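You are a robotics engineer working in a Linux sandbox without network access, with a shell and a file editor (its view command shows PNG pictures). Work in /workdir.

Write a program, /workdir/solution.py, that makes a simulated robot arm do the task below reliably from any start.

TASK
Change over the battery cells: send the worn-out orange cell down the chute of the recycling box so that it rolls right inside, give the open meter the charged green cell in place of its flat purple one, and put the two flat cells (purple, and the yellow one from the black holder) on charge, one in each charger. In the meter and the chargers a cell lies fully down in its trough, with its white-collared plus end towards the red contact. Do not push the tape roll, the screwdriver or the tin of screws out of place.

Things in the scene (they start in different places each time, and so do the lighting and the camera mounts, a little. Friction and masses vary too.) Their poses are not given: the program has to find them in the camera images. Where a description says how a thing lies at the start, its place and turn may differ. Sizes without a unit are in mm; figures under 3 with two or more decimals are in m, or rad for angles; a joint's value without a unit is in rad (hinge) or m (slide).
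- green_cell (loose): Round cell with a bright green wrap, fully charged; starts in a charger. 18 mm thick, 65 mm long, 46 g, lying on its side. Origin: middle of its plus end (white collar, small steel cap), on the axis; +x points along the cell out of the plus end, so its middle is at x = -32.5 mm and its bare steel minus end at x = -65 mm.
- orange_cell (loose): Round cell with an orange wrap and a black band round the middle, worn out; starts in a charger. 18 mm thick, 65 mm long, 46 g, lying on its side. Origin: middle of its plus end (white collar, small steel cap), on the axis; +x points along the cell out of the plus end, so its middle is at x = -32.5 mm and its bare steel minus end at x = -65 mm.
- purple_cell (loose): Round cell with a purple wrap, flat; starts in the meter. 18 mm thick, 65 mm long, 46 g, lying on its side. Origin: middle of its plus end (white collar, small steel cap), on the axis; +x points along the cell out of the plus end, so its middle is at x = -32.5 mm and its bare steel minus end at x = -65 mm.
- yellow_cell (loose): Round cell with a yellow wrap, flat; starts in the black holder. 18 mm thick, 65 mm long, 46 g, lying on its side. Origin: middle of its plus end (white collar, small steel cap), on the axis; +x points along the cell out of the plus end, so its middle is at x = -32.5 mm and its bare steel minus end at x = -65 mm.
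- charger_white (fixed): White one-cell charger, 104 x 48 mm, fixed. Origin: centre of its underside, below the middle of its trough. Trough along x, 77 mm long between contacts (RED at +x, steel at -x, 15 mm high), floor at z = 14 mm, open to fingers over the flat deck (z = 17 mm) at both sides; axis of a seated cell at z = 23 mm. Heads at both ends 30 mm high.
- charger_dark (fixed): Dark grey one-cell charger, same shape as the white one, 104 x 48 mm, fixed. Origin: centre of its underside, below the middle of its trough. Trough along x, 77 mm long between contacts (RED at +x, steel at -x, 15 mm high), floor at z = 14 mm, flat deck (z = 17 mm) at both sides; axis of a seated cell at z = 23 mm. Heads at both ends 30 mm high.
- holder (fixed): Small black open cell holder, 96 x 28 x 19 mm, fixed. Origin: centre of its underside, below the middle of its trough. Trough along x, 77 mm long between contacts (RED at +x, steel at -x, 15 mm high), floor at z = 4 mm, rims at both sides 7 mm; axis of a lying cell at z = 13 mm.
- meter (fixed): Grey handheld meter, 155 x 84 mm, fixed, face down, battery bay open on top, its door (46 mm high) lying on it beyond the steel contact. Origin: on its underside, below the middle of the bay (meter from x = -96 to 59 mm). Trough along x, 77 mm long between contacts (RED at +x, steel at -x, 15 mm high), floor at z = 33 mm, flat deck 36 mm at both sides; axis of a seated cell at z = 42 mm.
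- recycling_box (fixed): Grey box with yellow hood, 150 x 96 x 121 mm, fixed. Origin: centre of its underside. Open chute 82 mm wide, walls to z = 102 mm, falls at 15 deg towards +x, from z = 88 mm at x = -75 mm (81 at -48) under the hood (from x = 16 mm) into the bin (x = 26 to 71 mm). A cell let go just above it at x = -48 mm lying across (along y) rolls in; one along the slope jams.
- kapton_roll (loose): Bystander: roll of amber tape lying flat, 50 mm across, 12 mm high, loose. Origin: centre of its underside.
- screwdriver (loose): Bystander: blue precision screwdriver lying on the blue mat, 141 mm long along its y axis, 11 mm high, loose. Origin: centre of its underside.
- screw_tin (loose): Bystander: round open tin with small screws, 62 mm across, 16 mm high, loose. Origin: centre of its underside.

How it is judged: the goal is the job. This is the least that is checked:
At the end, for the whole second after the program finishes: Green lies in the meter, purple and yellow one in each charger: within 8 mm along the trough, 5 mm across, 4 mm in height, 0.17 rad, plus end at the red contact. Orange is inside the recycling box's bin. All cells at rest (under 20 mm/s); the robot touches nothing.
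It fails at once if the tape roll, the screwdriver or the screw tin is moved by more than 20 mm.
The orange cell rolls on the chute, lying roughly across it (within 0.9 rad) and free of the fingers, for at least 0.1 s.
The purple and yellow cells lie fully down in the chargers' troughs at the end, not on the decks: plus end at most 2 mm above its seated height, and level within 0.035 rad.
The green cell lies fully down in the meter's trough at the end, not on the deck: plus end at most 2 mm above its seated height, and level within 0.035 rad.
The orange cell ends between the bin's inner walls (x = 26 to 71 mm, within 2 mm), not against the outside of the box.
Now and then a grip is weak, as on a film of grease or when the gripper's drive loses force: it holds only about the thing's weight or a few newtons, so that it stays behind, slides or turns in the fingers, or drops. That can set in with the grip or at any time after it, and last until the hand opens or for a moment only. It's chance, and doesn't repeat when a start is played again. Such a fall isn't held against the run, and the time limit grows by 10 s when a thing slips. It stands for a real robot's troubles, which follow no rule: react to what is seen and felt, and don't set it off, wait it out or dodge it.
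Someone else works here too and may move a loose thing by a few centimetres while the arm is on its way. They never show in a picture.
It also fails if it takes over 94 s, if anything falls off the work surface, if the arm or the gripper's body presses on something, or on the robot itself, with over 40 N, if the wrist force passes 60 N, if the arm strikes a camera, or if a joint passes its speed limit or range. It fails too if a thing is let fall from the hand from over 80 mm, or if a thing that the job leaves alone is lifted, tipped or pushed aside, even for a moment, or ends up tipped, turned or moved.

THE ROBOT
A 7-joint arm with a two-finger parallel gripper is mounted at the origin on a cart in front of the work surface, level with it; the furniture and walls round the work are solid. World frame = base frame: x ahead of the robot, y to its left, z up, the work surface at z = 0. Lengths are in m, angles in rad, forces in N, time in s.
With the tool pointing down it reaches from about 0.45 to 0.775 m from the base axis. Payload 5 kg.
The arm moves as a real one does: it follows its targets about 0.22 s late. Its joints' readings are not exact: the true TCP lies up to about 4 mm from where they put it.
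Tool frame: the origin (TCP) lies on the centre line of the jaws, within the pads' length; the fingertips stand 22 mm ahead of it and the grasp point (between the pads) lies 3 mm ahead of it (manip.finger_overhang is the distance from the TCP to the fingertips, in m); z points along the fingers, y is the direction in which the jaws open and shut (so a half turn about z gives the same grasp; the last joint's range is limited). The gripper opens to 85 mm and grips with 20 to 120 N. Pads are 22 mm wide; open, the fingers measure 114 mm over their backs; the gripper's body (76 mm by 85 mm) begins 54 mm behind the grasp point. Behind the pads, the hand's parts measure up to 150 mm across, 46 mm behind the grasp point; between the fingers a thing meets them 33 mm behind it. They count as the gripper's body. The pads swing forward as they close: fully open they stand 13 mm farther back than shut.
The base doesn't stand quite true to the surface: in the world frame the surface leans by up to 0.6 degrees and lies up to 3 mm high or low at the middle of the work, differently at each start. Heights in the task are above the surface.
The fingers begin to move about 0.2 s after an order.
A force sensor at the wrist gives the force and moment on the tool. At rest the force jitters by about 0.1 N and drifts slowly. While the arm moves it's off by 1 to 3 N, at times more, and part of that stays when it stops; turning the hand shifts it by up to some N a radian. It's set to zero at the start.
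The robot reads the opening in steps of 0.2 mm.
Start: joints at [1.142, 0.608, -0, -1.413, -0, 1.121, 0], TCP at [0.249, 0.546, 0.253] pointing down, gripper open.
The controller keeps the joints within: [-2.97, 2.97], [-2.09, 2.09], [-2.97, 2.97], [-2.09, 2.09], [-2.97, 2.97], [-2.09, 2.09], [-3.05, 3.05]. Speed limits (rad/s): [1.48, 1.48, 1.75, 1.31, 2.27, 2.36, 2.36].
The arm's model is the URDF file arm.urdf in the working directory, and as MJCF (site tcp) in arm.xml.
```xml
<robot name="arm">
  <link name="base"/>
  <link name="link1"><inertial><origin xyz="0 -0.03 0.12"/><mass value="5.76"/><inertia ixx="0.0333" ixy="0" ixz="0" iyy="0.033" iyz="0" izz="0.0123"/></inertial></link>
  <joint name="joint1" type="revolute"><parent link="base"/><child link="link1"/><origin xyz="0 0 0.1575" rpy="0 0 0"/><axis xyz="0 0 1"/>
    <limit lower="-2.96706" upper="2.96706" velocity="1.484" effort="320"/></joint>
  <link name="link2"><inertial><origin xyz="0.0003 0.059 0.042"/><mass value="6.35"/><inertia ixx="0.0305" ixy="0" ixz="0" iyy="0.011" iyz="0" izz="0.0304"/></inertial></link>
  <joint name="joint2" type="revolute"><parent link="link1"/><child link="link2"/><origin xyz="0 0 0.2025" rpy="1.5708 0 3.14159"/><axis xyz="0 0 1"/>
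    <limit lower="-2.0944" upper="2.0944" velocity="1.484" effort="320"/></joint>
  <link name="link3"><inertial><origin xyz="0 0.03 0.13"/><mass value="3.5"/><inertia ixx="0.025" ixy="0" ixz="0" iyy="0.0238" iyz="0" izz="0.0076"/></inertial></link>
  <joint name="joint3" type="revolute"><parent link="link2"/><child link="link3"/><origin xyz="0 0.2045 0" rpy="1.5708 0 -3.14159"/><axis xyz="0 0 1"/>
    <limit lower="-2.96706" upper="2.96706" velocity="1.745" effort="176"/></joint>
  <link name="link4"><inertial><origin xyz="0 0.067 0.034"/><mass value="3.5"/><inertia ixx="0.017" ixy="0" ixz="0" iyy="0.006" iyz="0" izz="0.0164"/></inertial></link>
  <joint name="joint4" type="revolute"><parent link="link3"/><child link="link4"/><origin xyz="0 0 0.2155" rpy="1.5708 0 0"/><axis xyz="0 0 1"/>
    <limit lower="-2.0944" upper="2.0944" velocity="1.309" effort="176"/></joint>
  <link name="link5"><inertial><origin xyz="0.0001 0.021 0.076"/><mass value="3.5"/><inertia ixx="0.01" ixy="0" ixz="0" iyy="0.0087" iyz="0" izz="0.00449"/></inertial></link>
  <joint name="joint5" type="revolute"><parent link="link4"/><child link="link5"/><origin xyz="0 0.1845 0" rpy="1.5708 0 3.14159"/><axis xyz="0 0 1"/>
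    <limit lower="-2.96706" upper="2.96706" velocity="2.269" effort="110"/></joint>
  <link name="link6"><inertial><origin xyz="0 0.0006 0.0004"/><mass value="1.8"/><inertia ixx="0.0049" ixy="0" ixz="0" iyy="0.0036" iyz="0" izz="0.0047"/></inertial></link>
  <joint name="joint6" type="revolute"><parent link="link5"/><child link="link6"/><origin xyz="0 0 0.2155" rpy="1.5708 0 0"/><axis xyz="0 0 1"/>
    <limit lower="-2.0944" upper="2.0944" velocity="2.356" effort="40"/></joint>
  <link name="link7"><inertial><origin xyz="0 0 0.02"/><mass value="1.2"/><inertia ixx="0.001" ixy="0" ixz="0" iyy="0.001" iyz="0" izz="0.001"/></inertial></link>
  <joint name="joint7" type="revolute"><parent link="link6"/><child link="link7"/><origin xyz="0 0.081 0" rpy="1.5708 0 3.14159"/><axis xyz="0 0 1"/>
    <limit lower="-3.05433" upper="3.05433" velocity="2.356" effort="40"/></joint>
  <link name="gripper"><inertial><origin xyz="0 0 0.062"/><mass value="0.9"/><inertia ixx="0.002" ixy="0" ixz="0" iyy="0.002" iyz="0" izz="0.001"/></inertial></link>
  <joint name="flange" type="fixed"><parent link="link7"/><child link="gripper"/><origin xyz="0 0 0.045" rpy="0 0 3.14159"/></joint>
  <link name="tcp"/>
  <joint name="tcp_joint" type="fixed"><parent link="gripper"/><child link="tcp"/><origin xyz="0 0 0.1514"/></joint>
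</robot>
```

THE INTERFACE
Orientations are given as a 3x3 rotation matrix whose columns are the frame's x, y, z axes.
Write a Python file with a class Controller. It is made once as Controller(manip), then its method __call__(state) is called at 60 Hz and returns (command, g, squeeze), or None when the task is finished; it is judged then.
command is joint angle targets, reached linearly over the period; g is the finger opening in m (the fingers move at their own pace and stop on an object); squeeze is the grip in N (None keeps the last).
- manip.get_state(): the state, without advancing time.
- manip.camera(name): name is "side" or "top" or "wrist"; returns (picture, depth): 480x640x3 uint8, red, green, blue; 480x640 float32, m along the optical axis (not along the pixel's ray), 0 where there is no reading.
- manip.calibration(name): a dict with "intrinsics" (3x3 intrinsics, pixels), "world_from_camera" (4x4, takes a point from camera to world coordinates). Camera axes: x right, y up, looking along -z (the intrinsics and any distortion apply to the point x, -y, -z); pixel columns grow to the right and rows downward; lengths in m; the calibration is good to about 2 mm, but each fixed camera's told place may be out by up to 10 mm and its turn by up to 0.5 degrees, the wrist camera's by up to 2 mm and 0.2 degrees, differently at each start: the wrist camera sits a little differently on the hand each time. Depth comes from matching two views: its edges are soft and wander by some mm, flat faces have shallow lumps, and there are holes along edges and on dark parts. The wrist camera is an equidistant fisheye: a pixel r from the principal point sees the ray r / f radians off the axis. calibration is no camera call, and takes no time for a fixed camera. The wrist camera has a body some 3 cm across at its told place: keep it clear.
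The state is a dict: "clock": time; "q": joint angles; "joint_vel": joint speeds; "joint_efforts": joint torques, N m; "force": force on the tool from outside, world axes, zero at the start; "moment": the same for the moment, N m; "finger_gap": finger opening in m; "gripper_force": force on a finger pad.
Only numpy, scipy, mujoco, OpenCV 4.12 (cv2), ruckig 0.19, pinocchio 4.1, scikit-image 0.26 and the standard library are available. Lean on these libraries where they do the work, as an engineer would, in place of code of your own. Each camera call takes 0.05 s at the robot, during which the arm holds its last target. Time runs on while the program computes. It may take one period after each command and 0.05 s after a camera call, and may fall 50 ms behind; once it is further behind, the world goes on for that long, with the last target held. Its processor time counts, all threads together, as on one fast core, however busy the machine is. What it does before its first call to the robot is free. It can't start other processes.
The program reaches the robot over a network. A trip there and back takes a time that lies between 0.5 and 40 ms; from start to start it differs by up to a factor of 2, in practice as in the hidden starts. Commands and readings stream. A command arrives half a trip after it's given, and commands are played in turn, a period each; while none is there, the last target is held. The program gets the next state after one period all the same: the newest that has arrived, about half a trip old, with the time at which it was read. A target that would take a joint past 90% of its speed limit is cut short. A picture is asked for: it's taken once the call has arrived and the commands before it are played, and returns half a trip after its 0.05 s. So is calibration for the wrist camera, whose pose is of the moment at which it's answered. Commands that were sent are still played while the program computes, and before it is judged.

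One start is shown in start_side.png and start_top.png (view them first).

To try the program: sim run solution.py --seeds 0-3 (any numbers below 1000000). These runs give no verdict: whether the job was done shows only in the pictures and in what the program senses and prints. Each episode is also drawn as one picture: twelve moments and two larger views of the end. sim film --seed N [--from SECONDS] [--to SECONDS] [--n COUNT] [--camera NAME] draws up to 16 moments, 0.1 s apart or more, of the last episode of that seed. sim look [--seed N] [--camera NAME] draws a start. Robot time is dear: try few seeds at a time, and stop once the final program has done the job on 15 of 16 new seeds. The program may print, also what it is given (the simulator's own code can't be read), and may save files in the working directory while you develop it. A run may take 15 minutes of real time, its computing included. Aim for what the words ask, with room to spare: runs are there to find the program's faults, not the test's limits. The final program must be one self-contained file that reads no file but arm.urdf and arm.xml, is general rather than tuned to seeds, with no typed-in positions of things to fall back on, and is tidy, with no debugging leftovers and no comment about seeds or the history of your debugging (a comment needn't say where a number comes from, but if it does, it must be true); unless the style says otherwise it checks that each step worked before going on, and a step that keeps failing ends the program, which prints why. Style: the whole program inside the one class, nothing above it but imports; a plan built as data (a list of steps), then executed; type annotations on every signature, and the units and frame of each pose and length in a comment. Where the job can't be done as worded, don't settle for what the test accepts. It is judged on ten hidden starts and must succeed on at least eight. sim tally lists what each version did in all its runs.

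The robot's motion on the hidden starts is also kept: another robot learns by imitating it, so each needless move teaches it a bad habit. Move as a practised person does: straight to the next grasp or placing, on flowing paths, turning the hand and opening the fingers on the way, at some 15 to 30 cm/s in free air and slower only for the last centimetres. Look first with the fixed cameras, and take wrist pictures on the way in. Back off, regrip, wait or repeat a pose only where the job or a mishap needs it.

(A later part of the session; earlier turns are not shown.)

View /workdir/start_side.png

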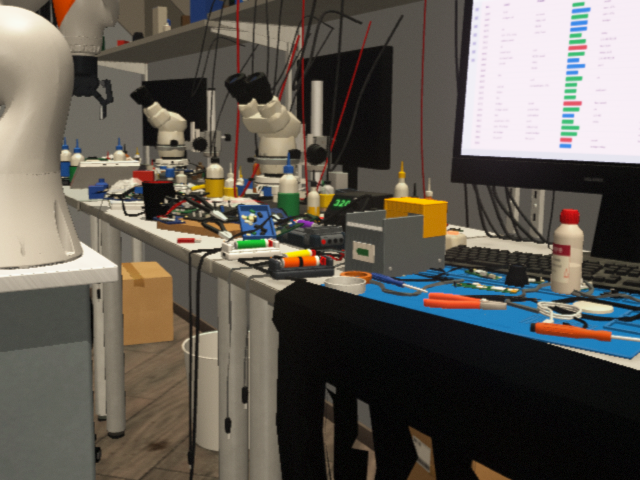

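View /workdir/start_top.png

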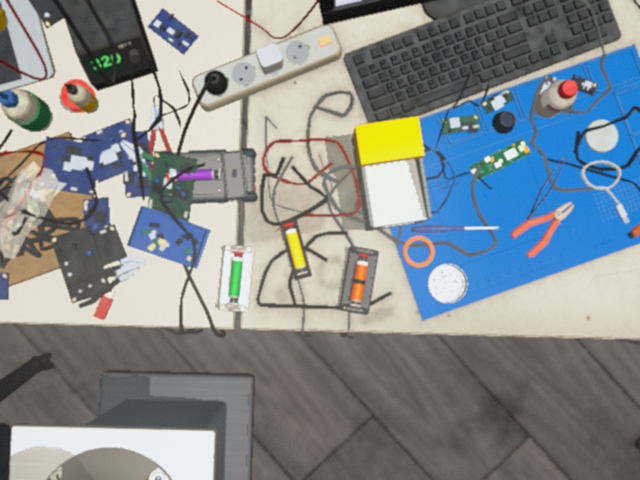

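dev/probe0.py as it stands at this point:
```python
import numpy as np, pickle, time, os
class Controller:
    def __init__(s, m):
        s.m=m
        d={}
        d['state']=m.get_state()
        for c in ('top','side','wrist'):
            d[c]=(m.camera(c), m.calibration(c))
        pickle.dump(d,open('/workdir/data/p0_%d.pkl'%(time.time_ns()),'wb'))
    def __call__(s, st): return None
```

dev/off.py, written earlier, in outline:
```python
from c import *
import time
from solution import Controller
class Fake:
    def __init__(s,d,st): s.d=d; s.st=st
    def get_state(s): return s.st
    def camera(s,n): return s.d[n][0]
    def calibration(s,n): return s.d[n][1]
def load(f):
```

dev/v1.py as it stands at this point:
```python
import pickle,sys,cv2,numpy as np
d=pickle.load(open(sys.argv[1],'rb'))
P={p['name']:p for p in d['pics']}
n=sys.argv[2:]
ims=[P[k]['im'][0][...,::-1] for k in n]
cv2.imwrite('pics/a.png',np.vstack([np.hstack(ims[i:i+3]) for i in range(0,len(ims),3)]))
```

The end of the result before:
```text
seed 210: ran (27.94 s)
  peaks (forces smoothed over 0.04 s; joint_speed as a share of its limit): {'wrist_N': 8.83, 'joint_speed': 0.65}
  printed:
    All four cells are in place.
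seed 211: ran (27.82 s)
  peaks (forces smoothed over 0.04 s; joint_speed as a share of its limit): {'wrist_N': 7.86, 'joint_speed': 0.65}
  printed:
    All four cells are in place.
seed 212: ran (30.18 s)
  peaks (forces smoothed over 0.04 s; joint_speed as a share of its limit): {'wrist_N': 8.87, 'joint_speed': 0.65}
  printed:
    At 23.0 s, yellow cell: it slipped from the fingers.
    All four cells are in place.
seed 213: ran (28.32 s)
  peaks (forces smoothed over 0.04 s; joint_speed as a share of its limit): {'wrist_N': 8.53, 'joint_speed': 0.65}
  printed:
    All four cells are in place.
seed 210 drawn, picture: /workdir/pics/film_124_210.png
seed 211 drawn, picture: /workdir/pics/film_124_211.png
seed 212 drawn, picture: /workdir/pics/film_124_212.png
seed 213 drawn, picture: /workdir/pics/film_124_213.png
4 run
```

```bash
cd /workdir && sim run solution.py --seeds 214-217 | grep -v drawn; cat > dev/ends.py <<'E'
import sys,glob,cv2,numpy as np
t=[]
for s in sys.argv[1:]:
    f=max(glob.glob(f'pics/film_*_{s}.png'),key=lambda f:int(f.split('_')[1])); im=cv2.imread(f)[675:].copy()
    cv2.putText(im,s,(5,50),0,1,(0,255,255),2); t.append(im)
cv2.imwrite('pics/a.png',np.vstack([np.hstack(t[i:i+2]) for i in range(0,len(t),2)]))
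E
python dev/ends.py 210 211 212 213 214 215 216 217
```

View /workdir/pics/a.png

```text
seed 214: ran (27.98 s)
  peaks (forces smoothed over 0.04 s; joint_speed as a share of its limit): {'wrist_N': 7.65, 'joint_speed': 0.66}
  printed:
    All four cells are in place.
seed 215: ran (28.14 s)
  peaks (forces smoothed over 0.04 s; joint_speed as a share of its limit): {'wrist_N': 8.47, 'joint_speed': 0.65}
  printed:
    All four cells are in place.
seed 216: ran (27.57 s)
  peaks (forces smoothed over 0.04 s; joint_speed as a share of its limit): {'wrist_N': 7.99, 'joint_speed': 0.65}
  printed:
    All four cells are in place.
seed 217: ran (31.12 s)
  peaks (forces smoothed over 0.04 s; joint_speed as a share of its limit): {'wrist_N': 8.29, 'joint_speed': 0.65}
  printed:
    At 23.5 s, yellow cell: it slipped from the fingers.
    All four cells are in place.
4 run
```

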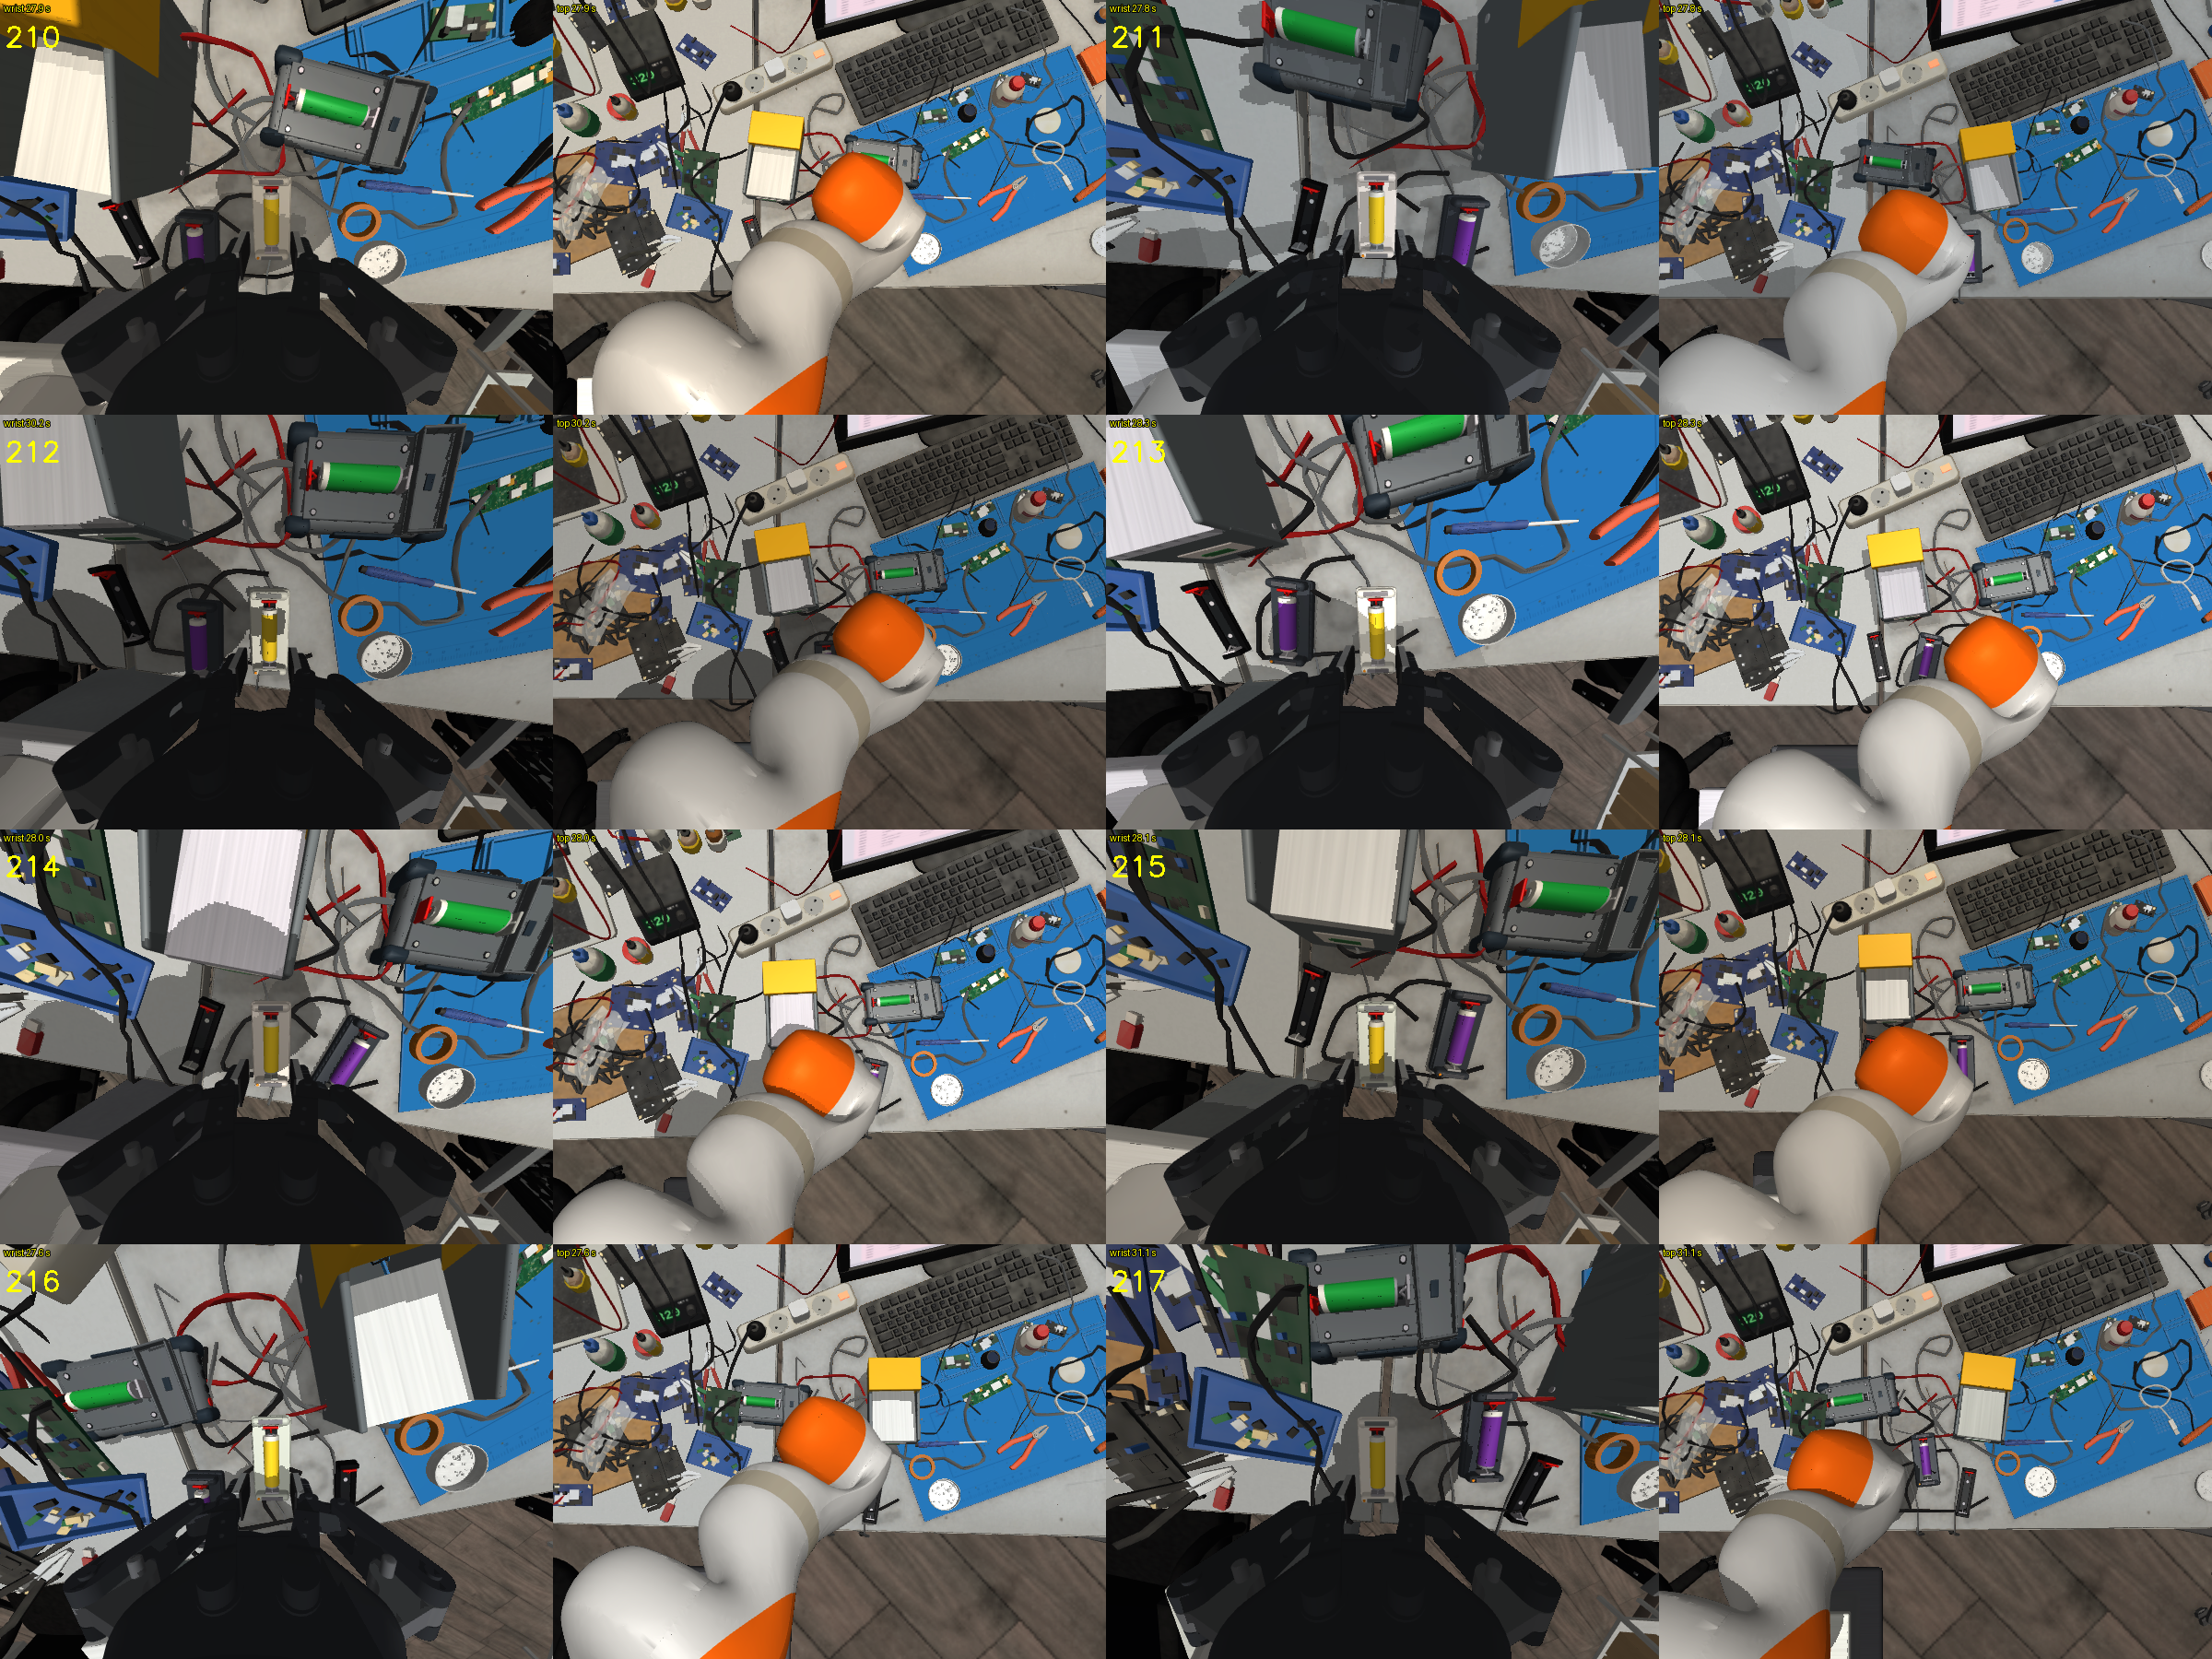

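```bash
cd /workdir && sim run solution.py --seeds 218-221 | grep -v drawn
```

```text
seed 218: ran (28.33 s)
  peaks (forces smoothed over 0.04 s; joint_speed as a share of its limit): {'wrist_N': 8.99, 'joint_speed': 0.65}
  printed:
    All four cells are in place.
seed 219: ran (27.83 s)
  peaks (forces smoothed over 0.04 s; joint_speed as a share of its limit): {'wrist_N': 8.72, 'joint_speed': 0.66}
  printed:
    All four cells are in place.
seed 220: ran (30.72 s)
  peaks (forces smoothed over 0.04 s; joint_speed as a share of its limit): {'wrist_N': 8.43, 'joint_speed': 0.66}
  printed:
    At 17.0 s, green cell: it slipped from the fingers.
    All four cells are in place.
seed 221: ran (30.27 s)
  peaks (forces smoothed over 0.04 s; joint_speed as a share of its limit): {'wrist_N': 8.94, 'joint_speed': 0.68}
  printed:
    At 23.4 s, yellow cell: it slipped from the fingers.
    All four cells are in place.
4 run
```

```bash
cd /workdir && sim run solution.py --seeds 222-225 | grep -v drawn; python dev/ends.py 218 219 220 221 222 223 224 225; sim tally | tail -15
```

View /workdir/pics/a.png

```text
seed 222: ran (27.92 s)
  peaks (forces smoothed over 0.04 s; joint_speed as a share of its limit): {'wrist_N': 7.68, 'joint_speed': 0.68}
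  printed:
    All four cells are in place.
seed 223: ran (28.17 s)
  peaks (forces smoothed over 0.04 s; joint_speed as a share of its limit): {'wrist_N': 8.61, 'joint_speed': 0.65}
  printed:
    All four cells are in place.
seed 224: stopped at 18.59 s: the arm or the gripper's body pressed on something with over 40 N (arm wrist2 on hutch_2_c0) (18.59 s, 0.07 s of it while the program computed)
  peaks (forces smoothed over 0.04 s; joint_speed as a share of its limit): {'wrist_N': 6.07, 'joint_speed': 0.65}
seed 225: ran (28.17 s)
  peaks (forces smoothed over 0.04 s; joint_speed as a share of its limit): {'wrist_N': 8.85, 'joint_speed': 0.65}
  printed:
    All four cells are in place.
4 run
versions 1-8: 89 runs
version 9, dev/logged.py: 2 runs, on seeds 12,31; peak wrist force 12 N, highest fall 35 mm, largest shift of a thing to be left alone 0 mm
version 10, dev/logged.py: 4 runs, on seeds 40-43; peak wrist force 65 N, highest fall 38 mm, largest shift of a thing to be left alone 0 mm
version 11, dev/logged.py: 4 runs, on seeds 40-41,43-44; peak wrist force 24 N, highest fall 37 mm, largest shift of a thing to be left alone 0 mm
version 12, dev/logged.py: 4 runs, on seeds 40,45-47; peak wrist force 47 N, highest fall 35 mm, largest shift of a thing to be left alone 0 mm
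version 13, dev/logged.py: 4 runs, on seeds 50-53; peak wrist force 10 N, highest fall 34 mm, largest shift of a thing to be left alone 0 mm
version 14, solution.py: 4 runs, on seeds 200-203; peak wrist force 61 N, highest fall 33 mm, largest shift of a thing to be left alone 5 mm
version 15, dev/logged.py: 1 runs, on seeds 202; peak wrist force 24 N, highest fall 38 mm, largest shift of a thing to be left alone 0 mm
version 16, dev/logged.py: 1 runs, on seeds 202; peak wrist force 42 N, highest fall 0 mm, largest shift of a thing to be left alone 0 mm
version 17, dev/logged.py: 1 runs, on seeds 203; peak wrist force 8 N, highest fall 28 mm, largest shift of a thing to be left alone 0 mm
version 18, dev/logged.py: 4 runs, on seeds 7,25,105,201; peak wrist force 2 N, highest fall 0 mm, largest shift of a thing to be left alone 0 mm
version 19, dev/logged.py: 2 runs, on seeds 105,201; peak wrist force 7 N, highest fall 29 mm, largest shift of a thing to be left alone 0 mm
version 20, solution.py as it stands: 16 runs, on seeds 210-225; peak wrist force 9 N, highest fall 43 mm, largest shift of a thing to be left alone 0 mm
```

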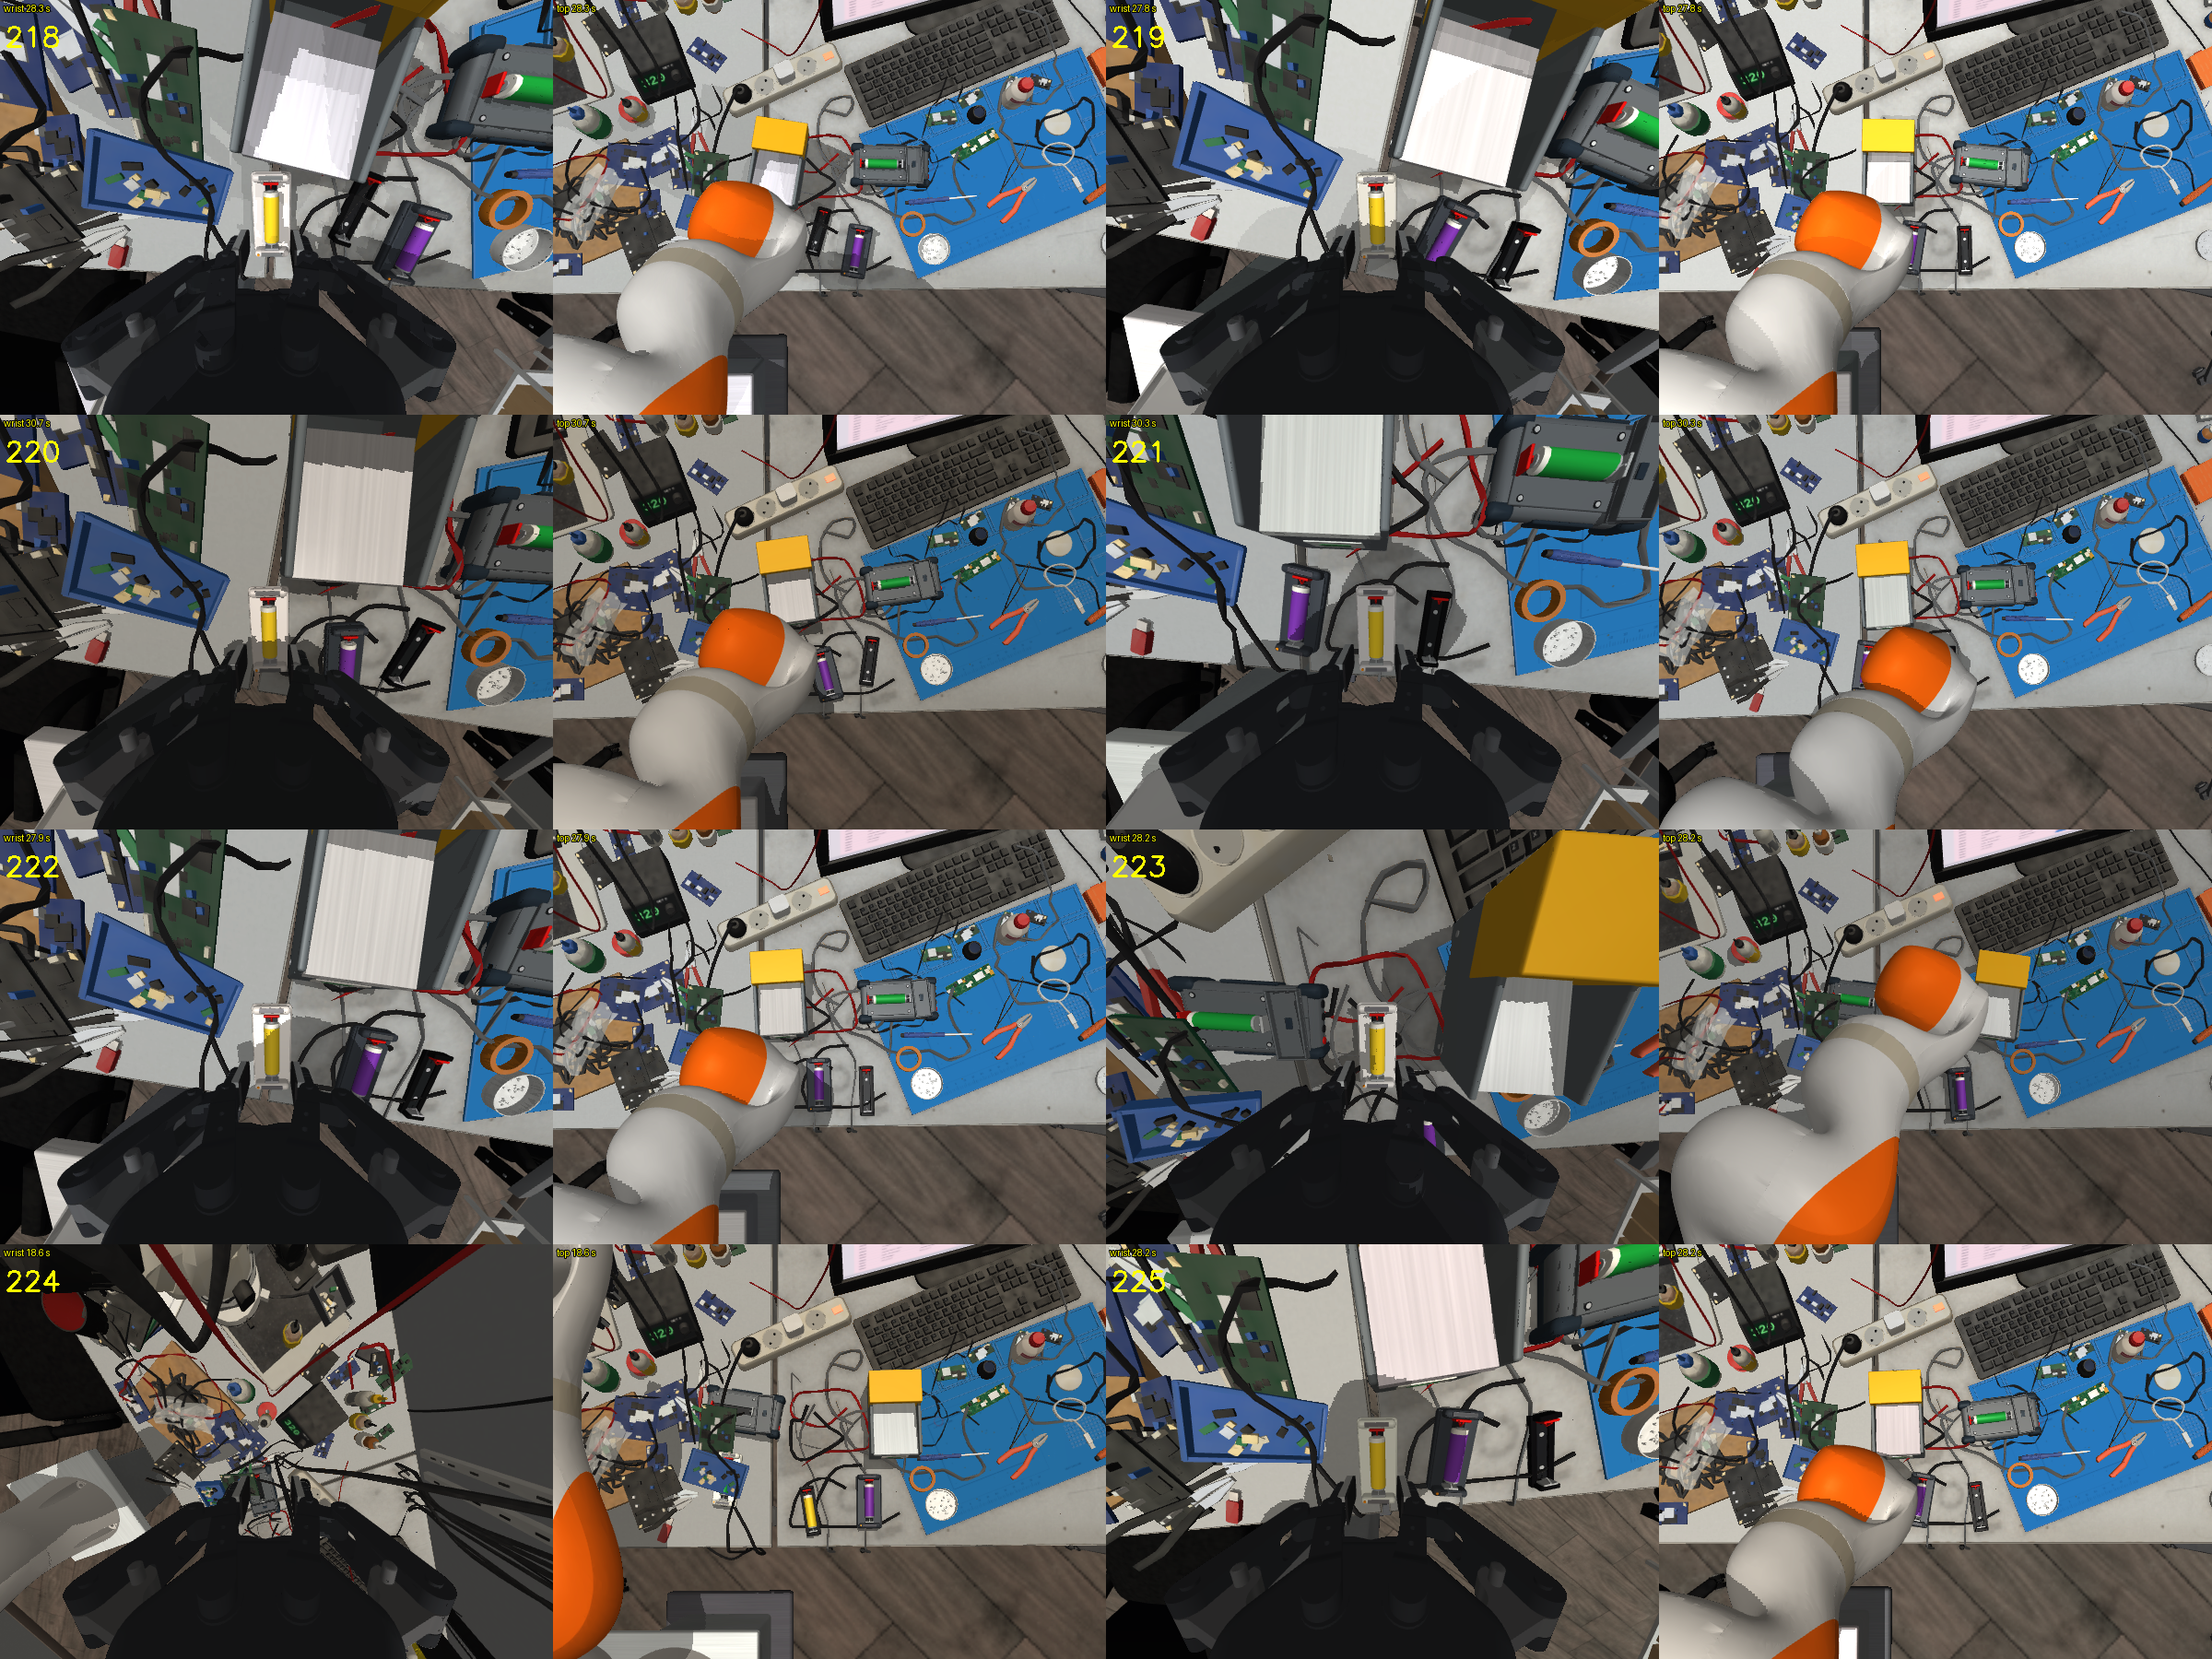

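```bash
cd /workdir && sim run dev/probe0.py --seeds 224 >/dev/null; mv data/p0_* data/start224.pkl; python - <<'E'
import sys; sys.path.insert(0,'dev')
from off import *
c,d=load('data/start224.pkl'); c._survey(); print({k:ps(p) for k,p in c.cells.items()})
v=c._top_view()
for px,p in c._blobs(v,c._mask(v,'green'),(.013,.045),c.box[:3,3],.5):
    print(len(p),(p.mean(0)*1e3).round(),np.round(c._spread(p[:,:2])[1:],4),np.median(v.hsv[px],axis=0))
for s in (7,19,25,30,2,4,6,118):
    c,d=load(f'data/start{s}.pkl'); c._survey(); v=c._top_view()
    for st in c.PLAN:
        if not c.cells[st.cell].whole:
            h=c.SEAT_HEIGHT[st.source]
            print(s,st.cell,[(len(p),(p.mean(0)*1e3).round().tolist(),np.round(c._spread(p[:,:2])[1:],3).tolist(),np.median(v.hsv[px],axis=0).tolist()) for px,p in c._blobs(v,c._mask(v,st.cell),(h-.01,h+.022),c.box[:3,3],.5)])
d=pickle.load(open('data/start224.pkl','rb'))
cv2.imwrite('pics/a.png',cv2.resize(d['top'][0][0][100:340,0:320,::-1],None,fx=4,fy=4,interpolation=cv2.INTER_CUBIC))
E
```

View /workdir/pics/a.png

View /workdir/pics/film_109_200.png

```text
{'orange': '(390.9 -370.6 23.0 y-0.013 p-0.000 W-)', 'purple': '(570.8 -113.6 42.0 y1.276 p0.000 W-)', 'yellow': '(371.9 -257.2 13.0 y0.162 p-0.000 W-)', 'green': '(471.0 -112.5 23.0 y1.276 p0.000 --)'}
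24 [414. -98.  35.] [0.0104 0.0058] [ 71.  161.  176.5]
7 green [(71, [502.0, -88.0, 35.0], [0.016, 0.011], [69.0, 205.0, 209.0])]
19 orange [(69, [435.0, -96.0, 32.0], [0.038, 0.009], [11.0, 187.0, 247.0]), (15, [459.0, -482.0, 15.0], [0.034, 0.009], [14.0, 168.0, 238.0])]
25 green [(130, [408.0, -105.0, 28.0], [0.042, 0.012], [67.0, 177.0, 180.5])]
30 green [(124, [394.0, -101.0, 28.0], [0.029, 0.013], [67.0, 181.0, 206.5])]
2 purple [(121, [566.0, -130.0, 50.0], [0.02, 0.014], [139.0, 160.0, 209.0])]
4 purple [(169, [547.0, -130.0, 47.0], [0.025, 0.017], [138.0, 161.0, 218.0]), (18, [547.0, -92.0, 51.0], [0.009, 0.006], [138.0, 145.0, 203.5])]
6 purple [(186, [571.0, -139.0, 47.0], [0.032, 0.016], [137.0, 149.0, 202.5])]
118 purple [(118, [560.0, -131.0, 47.0], [0.018, 0.016], [138.0, 165.0, 209.0])]
```

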